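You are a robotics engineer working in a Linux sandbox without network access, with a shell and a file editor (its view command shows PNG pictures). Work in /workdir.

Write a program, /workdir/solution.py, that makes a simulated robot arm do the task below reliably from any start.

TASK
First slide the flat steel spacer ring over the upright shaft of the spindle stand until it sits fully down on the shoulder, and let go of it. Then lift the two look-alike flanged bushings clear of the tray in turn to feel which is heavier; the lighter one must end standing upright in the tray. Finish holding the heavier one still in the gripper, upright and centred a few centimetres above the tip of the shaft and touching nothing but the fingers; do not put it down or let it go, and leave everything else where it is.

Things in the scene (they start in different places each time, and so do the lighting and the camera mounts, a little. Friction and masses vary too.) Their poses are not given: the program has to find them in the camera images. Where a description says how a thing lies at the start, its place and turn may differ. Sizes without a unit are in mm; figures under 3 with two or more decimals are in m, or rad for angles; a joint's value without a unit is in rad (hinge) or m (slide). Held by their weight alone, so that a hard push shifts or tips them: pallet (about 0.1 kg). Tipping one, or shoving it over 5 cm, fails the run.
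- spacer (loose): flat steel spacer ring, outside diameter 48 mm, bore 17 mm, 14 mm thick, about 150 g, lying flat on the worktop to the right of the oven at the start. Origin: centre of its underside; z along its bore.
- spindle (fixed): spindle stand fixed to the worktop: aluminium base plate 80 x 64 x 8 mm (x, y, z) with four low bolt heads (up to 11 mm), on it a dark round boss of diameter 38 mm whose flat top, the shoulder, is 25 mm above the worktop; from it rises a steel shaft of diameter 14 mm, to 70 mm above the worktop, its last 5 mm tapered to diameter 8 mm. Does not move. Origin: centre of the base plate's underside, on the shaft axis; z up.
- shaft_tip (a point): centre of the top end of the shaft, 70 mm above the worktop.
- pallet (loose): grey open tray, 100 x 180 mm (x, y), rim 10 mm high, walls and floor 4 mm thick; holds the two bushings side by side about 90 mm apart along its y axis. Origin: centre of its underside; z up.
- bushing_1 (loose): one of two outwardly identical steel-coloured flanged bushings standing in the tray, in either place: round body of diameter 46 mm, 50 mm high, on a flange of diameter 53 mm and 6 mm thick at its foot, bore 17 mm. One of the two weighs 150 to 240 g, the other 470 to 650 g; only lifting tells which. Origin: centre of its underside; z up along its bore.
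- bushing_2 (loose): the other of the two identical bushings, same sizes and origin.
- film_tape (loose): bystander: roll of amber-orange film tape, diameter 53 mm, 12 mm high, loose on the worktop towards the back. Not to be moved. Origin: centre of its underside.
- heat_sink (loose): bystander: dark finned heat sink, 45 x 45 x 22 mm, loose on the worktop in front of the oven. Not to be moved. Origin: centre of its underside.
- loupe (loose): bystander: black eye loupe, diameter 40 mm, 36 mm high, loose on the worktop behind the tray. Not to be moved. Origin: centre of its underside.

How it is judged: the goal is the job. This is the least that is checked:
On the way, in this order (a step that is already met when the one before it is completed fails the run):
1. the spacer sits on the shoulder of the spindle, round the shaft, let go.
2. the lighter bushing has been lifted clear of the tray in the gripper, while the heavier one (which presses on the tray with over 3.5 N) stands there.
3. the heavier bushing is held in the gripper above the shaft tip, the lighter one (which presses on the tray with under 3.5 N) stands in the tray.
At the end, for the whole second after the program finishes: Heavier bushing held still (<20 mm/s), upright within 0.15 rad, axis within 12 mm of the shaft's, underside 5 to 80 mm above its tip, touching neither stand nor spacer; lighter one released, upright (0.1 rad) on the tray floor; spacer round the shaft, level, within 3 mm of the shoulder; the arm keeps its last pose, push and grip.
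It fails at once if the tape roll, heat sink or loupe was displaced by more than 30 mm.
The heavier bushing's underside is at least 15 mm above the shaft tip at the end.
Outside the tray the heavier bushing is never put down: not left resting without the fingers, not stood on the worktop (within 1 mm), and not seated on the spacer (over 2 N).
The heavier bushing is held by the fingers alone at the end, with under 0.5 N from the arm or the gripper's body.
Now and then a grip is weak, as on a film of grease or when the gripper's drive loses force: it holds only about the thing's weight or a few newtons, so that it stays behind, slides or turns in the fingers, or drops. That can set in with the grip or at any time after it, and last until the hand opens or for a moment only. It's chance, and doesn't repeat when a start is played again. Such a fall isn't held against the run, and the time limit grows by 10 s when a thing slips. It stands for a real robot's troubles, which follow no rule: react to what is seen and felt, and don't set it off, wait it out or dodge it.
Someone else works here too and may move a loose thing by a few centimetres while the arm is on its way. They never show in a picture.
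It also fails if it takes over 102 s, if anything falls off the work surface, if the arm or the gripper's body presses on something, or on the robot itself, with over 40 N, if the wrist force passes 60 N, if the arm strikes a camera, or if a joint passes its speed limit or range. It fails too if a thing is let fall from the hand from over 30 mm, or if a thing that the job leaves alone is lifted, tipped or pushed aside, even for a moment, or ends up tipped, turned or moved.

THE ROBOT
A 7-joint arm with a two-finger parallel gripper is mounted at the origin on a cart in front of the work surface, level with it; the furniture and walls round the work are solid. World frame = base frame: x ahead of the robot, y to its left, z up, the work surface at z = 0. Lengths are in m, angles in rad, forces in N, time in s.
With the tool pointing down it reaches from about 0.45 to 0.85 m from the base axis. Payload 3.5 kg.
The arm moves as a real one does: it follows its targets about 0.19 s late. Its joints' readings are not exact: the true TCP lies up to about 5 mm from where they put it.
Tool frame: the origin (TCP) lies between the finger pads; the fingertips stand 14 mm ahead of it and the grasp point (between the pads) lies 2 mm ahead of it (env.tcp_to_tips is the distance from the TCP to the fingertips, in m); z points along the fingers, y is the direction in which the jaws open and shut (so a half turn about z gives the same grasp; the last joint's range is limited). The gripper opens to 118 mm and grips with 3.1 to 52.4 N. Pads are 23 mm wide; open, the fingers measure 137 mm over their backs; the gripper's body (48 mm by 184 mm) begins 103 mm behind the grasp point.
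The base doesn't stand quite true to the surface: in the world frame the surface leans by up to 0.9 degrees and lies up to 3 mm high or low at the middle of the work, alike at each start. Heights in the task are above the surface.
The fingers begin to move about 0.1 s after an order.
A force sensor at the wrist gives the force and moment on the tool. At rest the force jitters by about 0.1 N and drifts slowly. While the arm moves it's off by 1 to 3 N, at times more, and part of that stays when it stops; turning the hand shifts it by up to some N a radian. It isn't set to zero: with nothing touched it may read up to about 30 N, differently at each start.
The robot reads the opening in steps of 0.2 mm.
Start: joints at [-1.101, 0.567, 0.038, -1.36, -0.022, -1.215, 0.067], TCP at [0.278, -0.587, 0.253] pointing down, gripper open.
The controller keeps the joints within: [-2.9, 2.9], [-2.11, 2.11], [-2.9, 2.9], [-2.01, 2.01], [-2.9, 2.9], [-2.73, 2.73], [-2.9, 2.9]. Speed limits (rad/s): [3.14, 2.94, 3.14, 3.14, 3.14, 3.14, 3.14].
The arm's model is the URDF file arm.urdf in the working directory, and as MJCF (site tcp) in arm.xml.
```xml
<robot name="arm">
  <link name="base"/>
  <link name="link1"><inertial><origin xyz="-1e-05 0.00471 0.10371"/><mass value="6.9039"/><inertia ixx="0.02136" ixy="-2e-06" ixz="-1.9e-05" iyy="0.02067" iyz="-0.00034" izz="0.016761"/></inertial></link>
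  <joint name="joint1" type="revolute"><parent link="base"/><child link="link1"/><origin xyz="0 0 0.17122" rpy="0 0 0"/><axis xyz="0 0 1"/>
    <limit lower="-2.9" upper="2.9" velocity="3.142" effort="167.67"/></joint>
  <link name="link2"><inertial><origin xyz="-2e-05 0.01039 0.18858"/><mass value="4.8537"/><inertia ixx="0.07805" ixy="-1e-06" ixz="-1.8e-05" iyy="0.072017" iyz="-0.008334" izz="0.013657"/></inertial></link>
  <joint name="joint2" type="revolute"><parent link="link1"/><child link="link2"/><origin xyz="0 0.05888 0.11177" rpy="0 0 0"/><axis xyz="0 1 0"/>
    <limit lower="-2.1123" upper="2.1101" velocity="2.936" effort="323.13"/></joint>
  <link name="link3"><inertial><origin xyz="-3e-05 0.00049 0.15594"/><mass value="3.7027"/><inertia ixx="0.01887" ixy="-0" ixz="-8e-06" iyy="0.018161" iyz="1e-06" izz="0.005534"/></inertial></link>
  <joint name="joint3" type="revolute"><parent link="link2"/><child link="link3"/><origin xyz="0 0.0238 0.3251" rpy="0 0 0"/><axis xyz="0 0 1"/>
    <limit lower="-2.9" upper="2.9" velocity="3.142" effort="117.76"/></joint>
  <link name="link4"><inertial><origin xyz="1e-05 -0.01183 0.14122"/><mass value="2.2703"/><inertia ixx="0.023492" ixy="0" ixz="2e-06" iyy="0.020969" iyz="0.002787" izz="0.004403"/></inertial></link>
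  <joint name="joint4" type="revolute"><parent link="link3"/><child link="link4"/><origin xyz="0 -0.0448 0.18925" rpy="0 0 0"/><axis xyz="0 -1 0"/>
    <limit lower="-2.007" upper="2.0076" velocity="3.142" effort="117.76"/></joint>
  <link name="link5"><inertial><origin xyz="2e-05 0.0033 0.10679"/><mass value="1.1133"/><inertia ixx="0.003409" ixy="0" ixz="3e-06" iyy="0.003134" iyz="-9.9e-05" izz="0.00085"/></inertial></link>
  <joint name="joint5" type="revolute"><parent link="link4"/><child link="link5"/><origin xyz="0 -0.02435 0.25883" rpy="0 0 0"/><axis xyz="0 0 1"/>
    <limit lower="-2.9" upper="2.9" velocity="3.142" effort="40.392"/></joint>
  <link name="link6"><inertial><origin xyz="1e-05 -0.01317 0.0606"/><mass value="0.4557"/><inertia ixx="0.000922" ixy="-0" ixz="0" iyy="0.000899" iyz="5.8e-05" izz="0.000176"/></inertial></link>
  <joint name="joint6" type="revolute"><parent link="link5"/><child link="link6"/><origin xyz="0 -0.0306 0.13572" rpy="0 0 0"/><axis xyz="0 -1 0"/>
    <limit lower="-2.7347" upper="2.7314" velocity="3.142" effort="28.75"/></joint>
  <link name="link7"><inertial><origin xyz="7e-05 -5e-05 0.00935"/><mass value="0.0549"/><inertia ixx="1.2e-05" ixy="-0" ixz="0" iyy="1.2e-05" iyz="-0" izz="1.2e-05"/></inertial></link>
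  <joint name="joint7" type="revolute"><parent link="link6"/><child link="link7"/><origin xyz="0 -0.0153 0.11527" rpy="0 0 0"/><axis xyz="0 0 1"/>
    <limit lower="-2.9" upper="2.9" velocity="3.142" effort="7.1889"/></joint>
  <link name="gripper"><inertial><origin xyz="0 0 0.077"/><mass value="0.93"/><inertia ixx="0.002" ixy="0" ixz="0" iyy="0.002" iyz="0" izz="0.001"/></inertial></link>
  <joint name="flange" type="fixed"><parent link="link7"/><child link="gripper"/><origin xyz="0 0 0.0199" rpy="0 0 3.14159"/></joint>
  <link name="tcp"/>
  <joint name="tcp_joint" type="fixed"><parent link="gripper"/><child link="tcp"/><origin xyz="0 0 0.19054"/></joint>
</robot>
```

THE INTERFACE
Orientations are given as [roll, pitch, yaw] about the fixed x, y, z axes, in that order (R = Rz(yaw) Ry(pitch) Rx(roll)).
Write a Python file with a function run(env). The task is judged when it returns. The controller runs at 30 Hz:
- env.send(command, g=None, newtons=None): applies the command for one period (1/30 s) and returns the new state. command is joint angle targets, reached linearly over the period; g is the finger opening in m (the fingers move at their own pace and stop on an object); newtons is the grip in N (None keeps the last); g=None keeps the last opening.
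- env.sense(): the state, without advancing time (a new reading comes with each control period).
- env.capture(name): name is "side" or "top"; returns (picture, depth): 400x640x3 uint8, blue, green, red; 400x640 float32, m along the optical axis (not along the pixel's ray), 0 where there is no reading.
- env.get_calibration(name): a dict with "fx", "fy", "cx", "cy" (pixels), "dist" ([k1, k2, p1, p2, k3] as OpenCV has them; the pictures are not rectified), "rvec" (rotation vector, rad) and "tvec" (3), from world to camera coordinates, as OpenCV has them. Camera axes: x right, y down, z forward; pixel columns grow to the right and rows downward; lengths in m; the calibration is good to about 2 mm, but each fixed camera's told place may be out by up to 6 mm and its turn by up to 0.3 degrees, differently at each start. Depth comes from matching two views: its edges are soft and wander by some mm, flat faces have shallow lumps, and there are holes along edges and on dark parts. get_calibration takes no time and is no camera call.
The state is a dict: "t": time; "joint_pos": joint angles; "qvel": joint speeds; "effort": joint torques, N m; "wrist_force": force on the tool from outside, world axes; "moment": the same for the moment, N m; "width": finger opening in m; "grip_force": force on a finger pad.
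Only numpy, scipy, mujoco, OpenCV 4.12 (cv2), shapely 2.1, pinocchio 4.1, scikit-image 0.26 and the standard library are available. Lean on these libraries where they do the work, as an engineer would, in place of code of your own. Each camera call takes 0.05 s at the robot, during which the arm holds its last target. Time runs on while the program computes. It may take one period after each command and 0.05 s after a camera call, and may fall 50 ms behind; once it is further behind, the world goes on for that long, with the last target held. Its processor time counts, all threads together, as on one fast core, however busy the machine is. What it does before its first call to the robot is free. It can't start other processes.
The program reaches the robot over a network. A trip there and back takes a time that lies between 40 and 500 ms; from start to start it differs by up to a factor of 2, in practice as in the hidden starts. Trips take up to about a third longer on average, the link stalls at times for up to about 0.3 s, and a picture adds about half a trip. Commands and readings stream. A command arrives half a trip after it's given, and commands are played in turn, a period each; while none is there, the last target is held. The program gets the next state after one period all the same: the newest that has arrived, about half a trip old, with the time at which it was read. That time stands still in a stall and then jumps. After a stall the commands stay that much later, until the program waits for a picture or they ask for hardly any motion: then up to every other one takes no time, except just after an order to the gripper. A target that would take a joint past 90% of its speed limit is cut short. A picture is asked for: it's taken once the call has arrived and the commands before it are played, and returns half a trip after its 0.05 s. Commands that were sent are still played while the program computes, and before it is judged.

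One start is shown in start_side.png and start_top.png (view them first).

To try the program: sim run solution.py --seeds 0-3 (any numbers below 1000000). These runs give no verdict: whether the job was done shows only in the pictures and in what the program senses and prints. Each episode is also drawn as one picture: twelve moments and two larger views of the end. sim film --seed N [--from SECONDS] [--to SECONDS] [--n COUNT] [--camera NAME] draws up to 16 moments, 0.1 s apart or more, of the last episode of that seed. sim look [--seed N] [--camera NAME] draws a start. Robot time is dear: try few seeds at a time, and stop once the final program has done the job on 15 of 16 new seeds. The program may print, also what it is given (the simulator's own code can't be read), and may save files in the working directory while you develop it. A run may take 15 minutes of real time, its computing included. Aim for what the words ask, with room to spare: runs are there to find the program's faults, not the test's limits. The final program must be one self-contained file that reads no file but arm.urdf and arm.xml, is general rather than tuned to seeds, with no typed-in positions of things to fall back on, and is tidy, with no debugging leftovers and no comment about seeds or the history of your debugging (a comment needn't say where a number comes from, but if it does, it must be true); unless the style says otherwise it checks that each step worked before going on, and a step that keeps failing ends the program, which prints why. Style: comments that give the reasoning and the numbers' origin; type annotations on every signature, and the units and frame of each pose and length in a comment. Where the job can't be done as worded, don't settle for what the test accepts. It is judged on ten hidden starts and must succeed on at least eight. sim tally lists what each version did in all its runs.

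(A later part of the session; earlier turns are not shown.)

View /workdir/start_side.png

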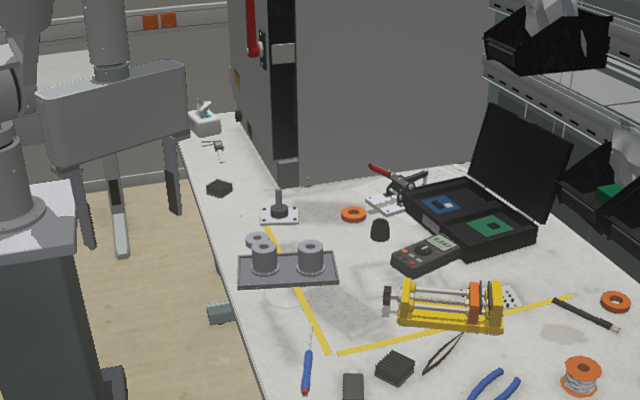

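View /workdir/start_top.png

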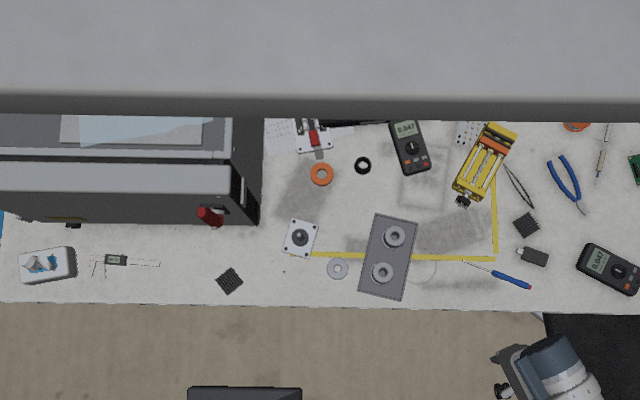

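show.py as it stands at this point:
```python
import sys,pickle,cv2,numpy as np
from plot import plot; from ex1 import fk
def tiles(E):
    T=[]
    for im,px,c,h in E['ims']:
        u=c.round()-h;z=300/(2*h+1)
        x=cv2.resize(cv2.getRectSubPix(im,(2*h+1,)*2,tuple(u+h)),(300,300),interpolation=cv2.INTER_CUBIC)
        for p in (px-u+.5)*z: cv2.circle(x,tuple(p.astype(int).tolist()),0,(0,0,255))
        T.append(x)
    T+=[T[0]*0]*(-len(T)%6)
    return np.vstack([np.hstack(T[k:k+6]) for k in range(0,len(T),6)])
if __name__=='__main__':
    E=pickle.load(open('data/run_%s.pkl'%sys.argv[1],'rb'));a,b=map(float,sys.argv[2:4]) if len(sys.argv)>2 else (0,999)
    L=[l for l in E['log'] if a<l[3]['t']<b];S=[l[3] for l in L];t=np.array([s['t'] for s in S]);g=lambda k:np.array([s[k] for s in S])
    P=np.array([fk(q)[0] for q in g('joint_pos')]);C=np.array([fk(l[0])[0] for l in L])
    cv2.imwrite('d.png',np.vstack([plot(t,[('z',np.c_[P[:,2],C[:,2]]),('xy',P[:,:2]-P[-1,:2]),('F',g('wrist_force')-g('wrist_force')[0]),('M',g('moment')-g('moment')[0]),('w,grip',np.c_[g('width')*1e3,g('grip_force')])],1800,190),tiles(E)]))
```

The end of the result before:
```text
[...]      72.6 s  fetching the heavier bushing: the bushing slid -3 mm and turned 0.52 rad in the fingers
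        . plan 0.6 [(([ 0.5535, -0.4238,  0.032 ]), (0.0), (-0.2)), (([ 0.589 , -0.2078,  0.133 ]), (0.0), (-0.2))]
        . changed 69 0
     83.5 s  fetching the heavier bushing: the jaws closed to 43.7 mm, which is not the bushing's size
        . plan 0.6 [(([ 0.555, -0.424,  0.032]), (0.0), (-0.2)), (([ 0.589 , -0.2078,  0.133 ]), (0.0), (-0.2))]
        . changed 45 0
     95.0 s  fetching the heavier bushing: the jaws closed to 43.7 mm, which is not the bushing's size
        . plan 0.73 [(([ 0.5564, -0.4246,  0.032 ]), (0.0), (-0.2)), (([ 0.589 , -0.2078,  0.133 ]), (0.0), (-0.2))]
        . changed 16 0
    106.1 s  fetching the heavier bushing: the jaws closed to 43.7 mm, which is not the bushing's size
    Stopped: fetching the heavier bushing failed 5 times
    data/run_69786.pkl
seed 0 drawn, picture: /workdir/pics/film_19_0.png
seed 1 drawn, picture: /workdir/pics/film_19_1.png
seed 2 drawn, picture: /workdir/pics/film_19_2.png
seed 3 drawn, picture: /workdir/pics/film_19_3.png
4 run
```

```bash
cd /workdir; ls -la data/run*; python show.py 55474
```

View /workdir/d.png

View /workdir/pics/film_19_3.png

View /workdir/pics/film_19_1.png

```text
-rw-r--r-- 1 agent agent 57658816 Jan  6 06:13 data/run_48151.pkl
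-rw-r--r-- 1 agent agent 40175735 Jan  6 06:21 data/run_55474.pkl
-rw-r--r-- 1 agent agent 67108864 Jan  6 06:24 data/run_69786.pkl
```

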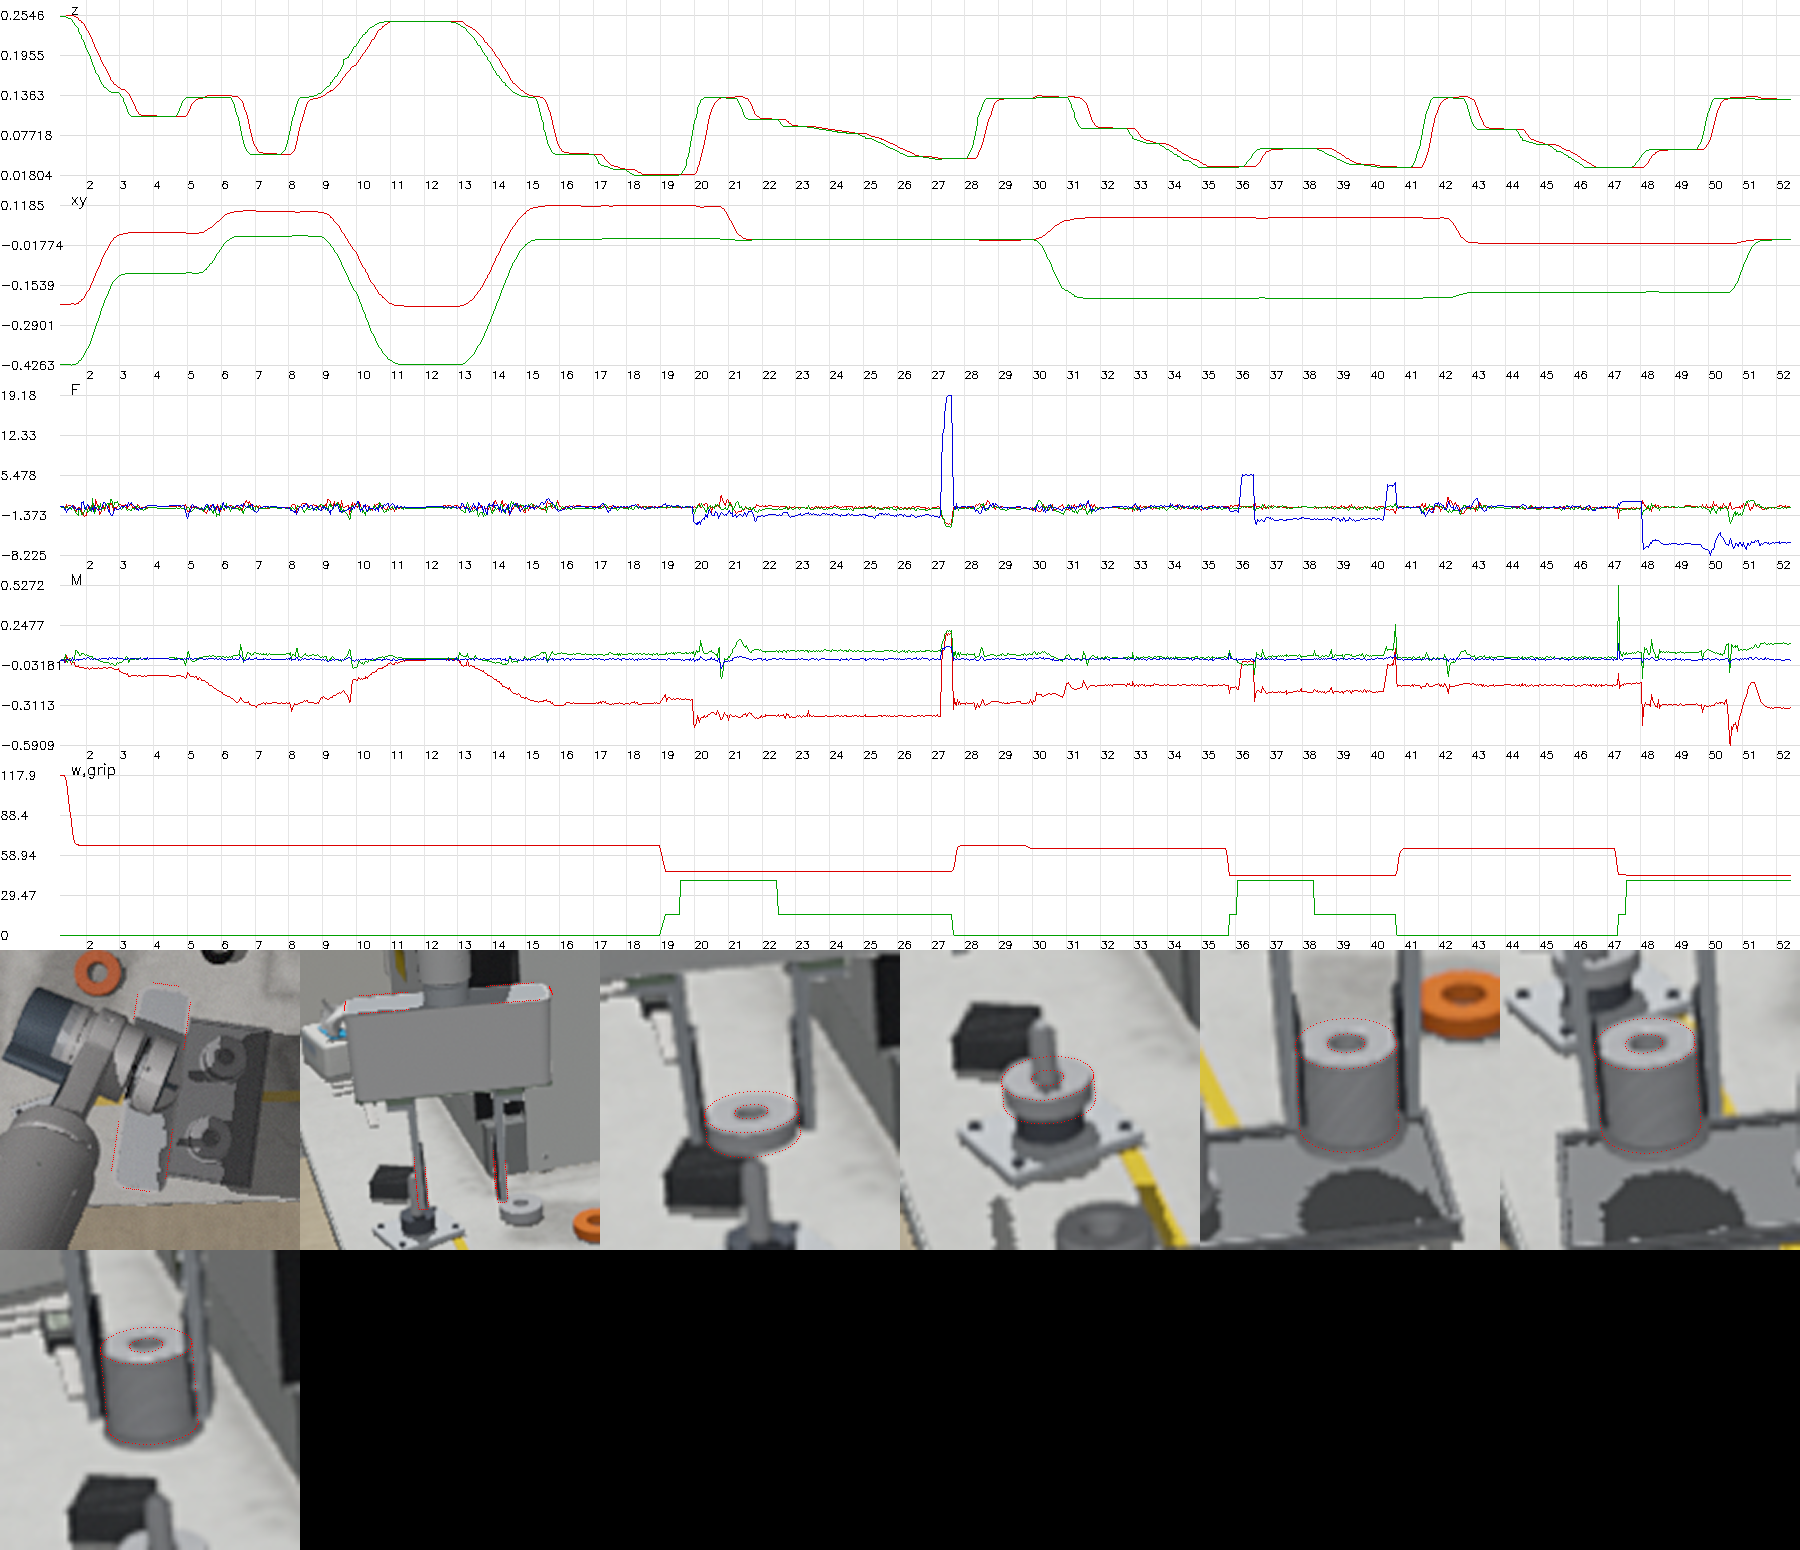

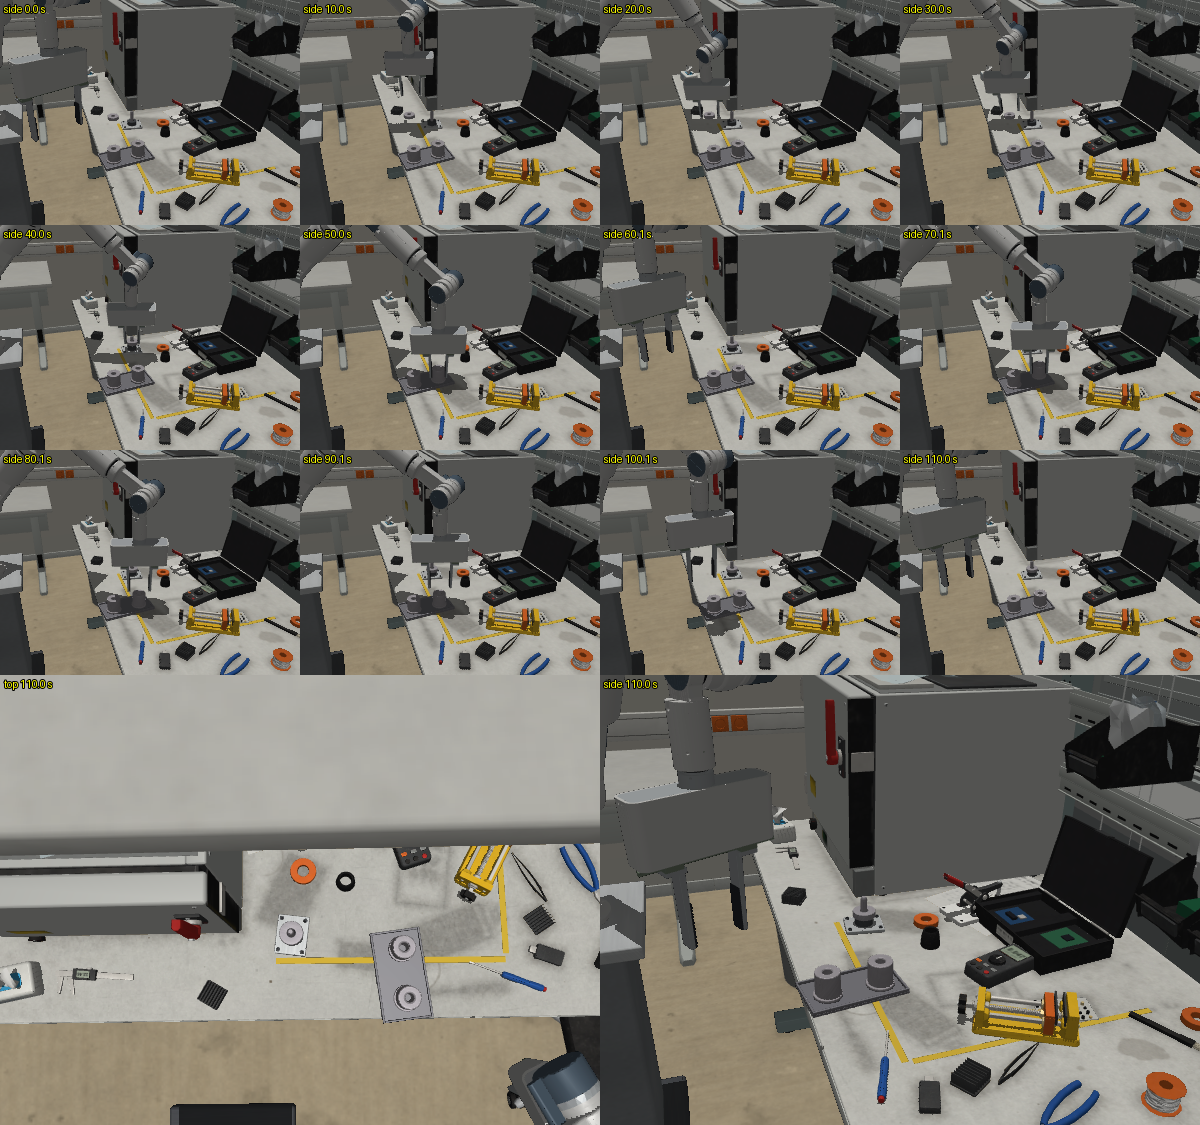

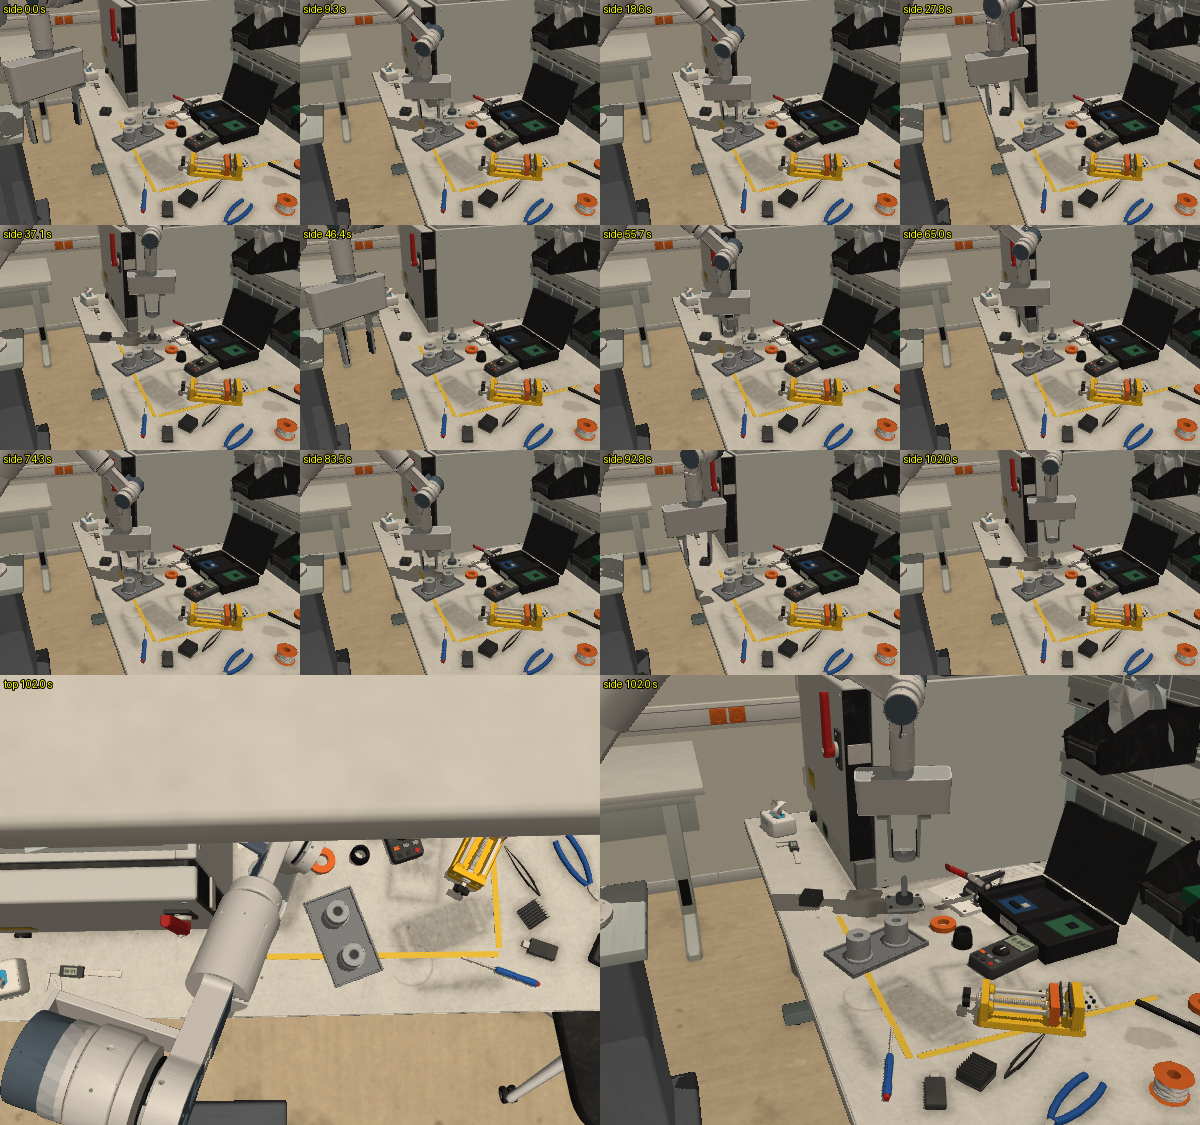

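```bash
cd /workdir; python - <<'E'
import pickle,numpy as np,cv2
u=pickle._Unpickler(open('data/run_69786.pkl','rb'))
try:u.load()
except Exception as e:print(e)
M=list(u.memo.values())
log=[x for x in M if isinstance(x,list) and len(x)>1000][0]
caps=[x for x in M if isinstance(x,tuple) and len(x)==3 and isinstance(x[0],str) and x[0] in('top','side')]
T=[]
for n,s,(im,d) in caps:
    if n=='side' and any(abs(s['t']-t)<.35 for t in(35.9,43.7,52,68.7,46.3,63.3)):
        print(s['t']);T.append(cv2.resize(im[160:300,225:345],None,fx=4,fy=4,interpolation=cv2.INTER_CUBIC))
cv2.imwrite('s.png',np.hstack(T))
pickle.dump(dict(log=log,caps=caps,ims=[(caps[0][2][0],np.zeros((1,2)),np.ones(2)*100,30)]),open('data/run_3.pkl','wb'))
E
python show.py 3 18 58; sim film --seed 1 --from 10.8 --to 14.4 --n 4
```

View /workdir/s.png

View /workdir/d.png

```text

36.1167
43.7833
52.1917
63.3333
68.8417
picture: /workdir/pics/part_0_1.png
```

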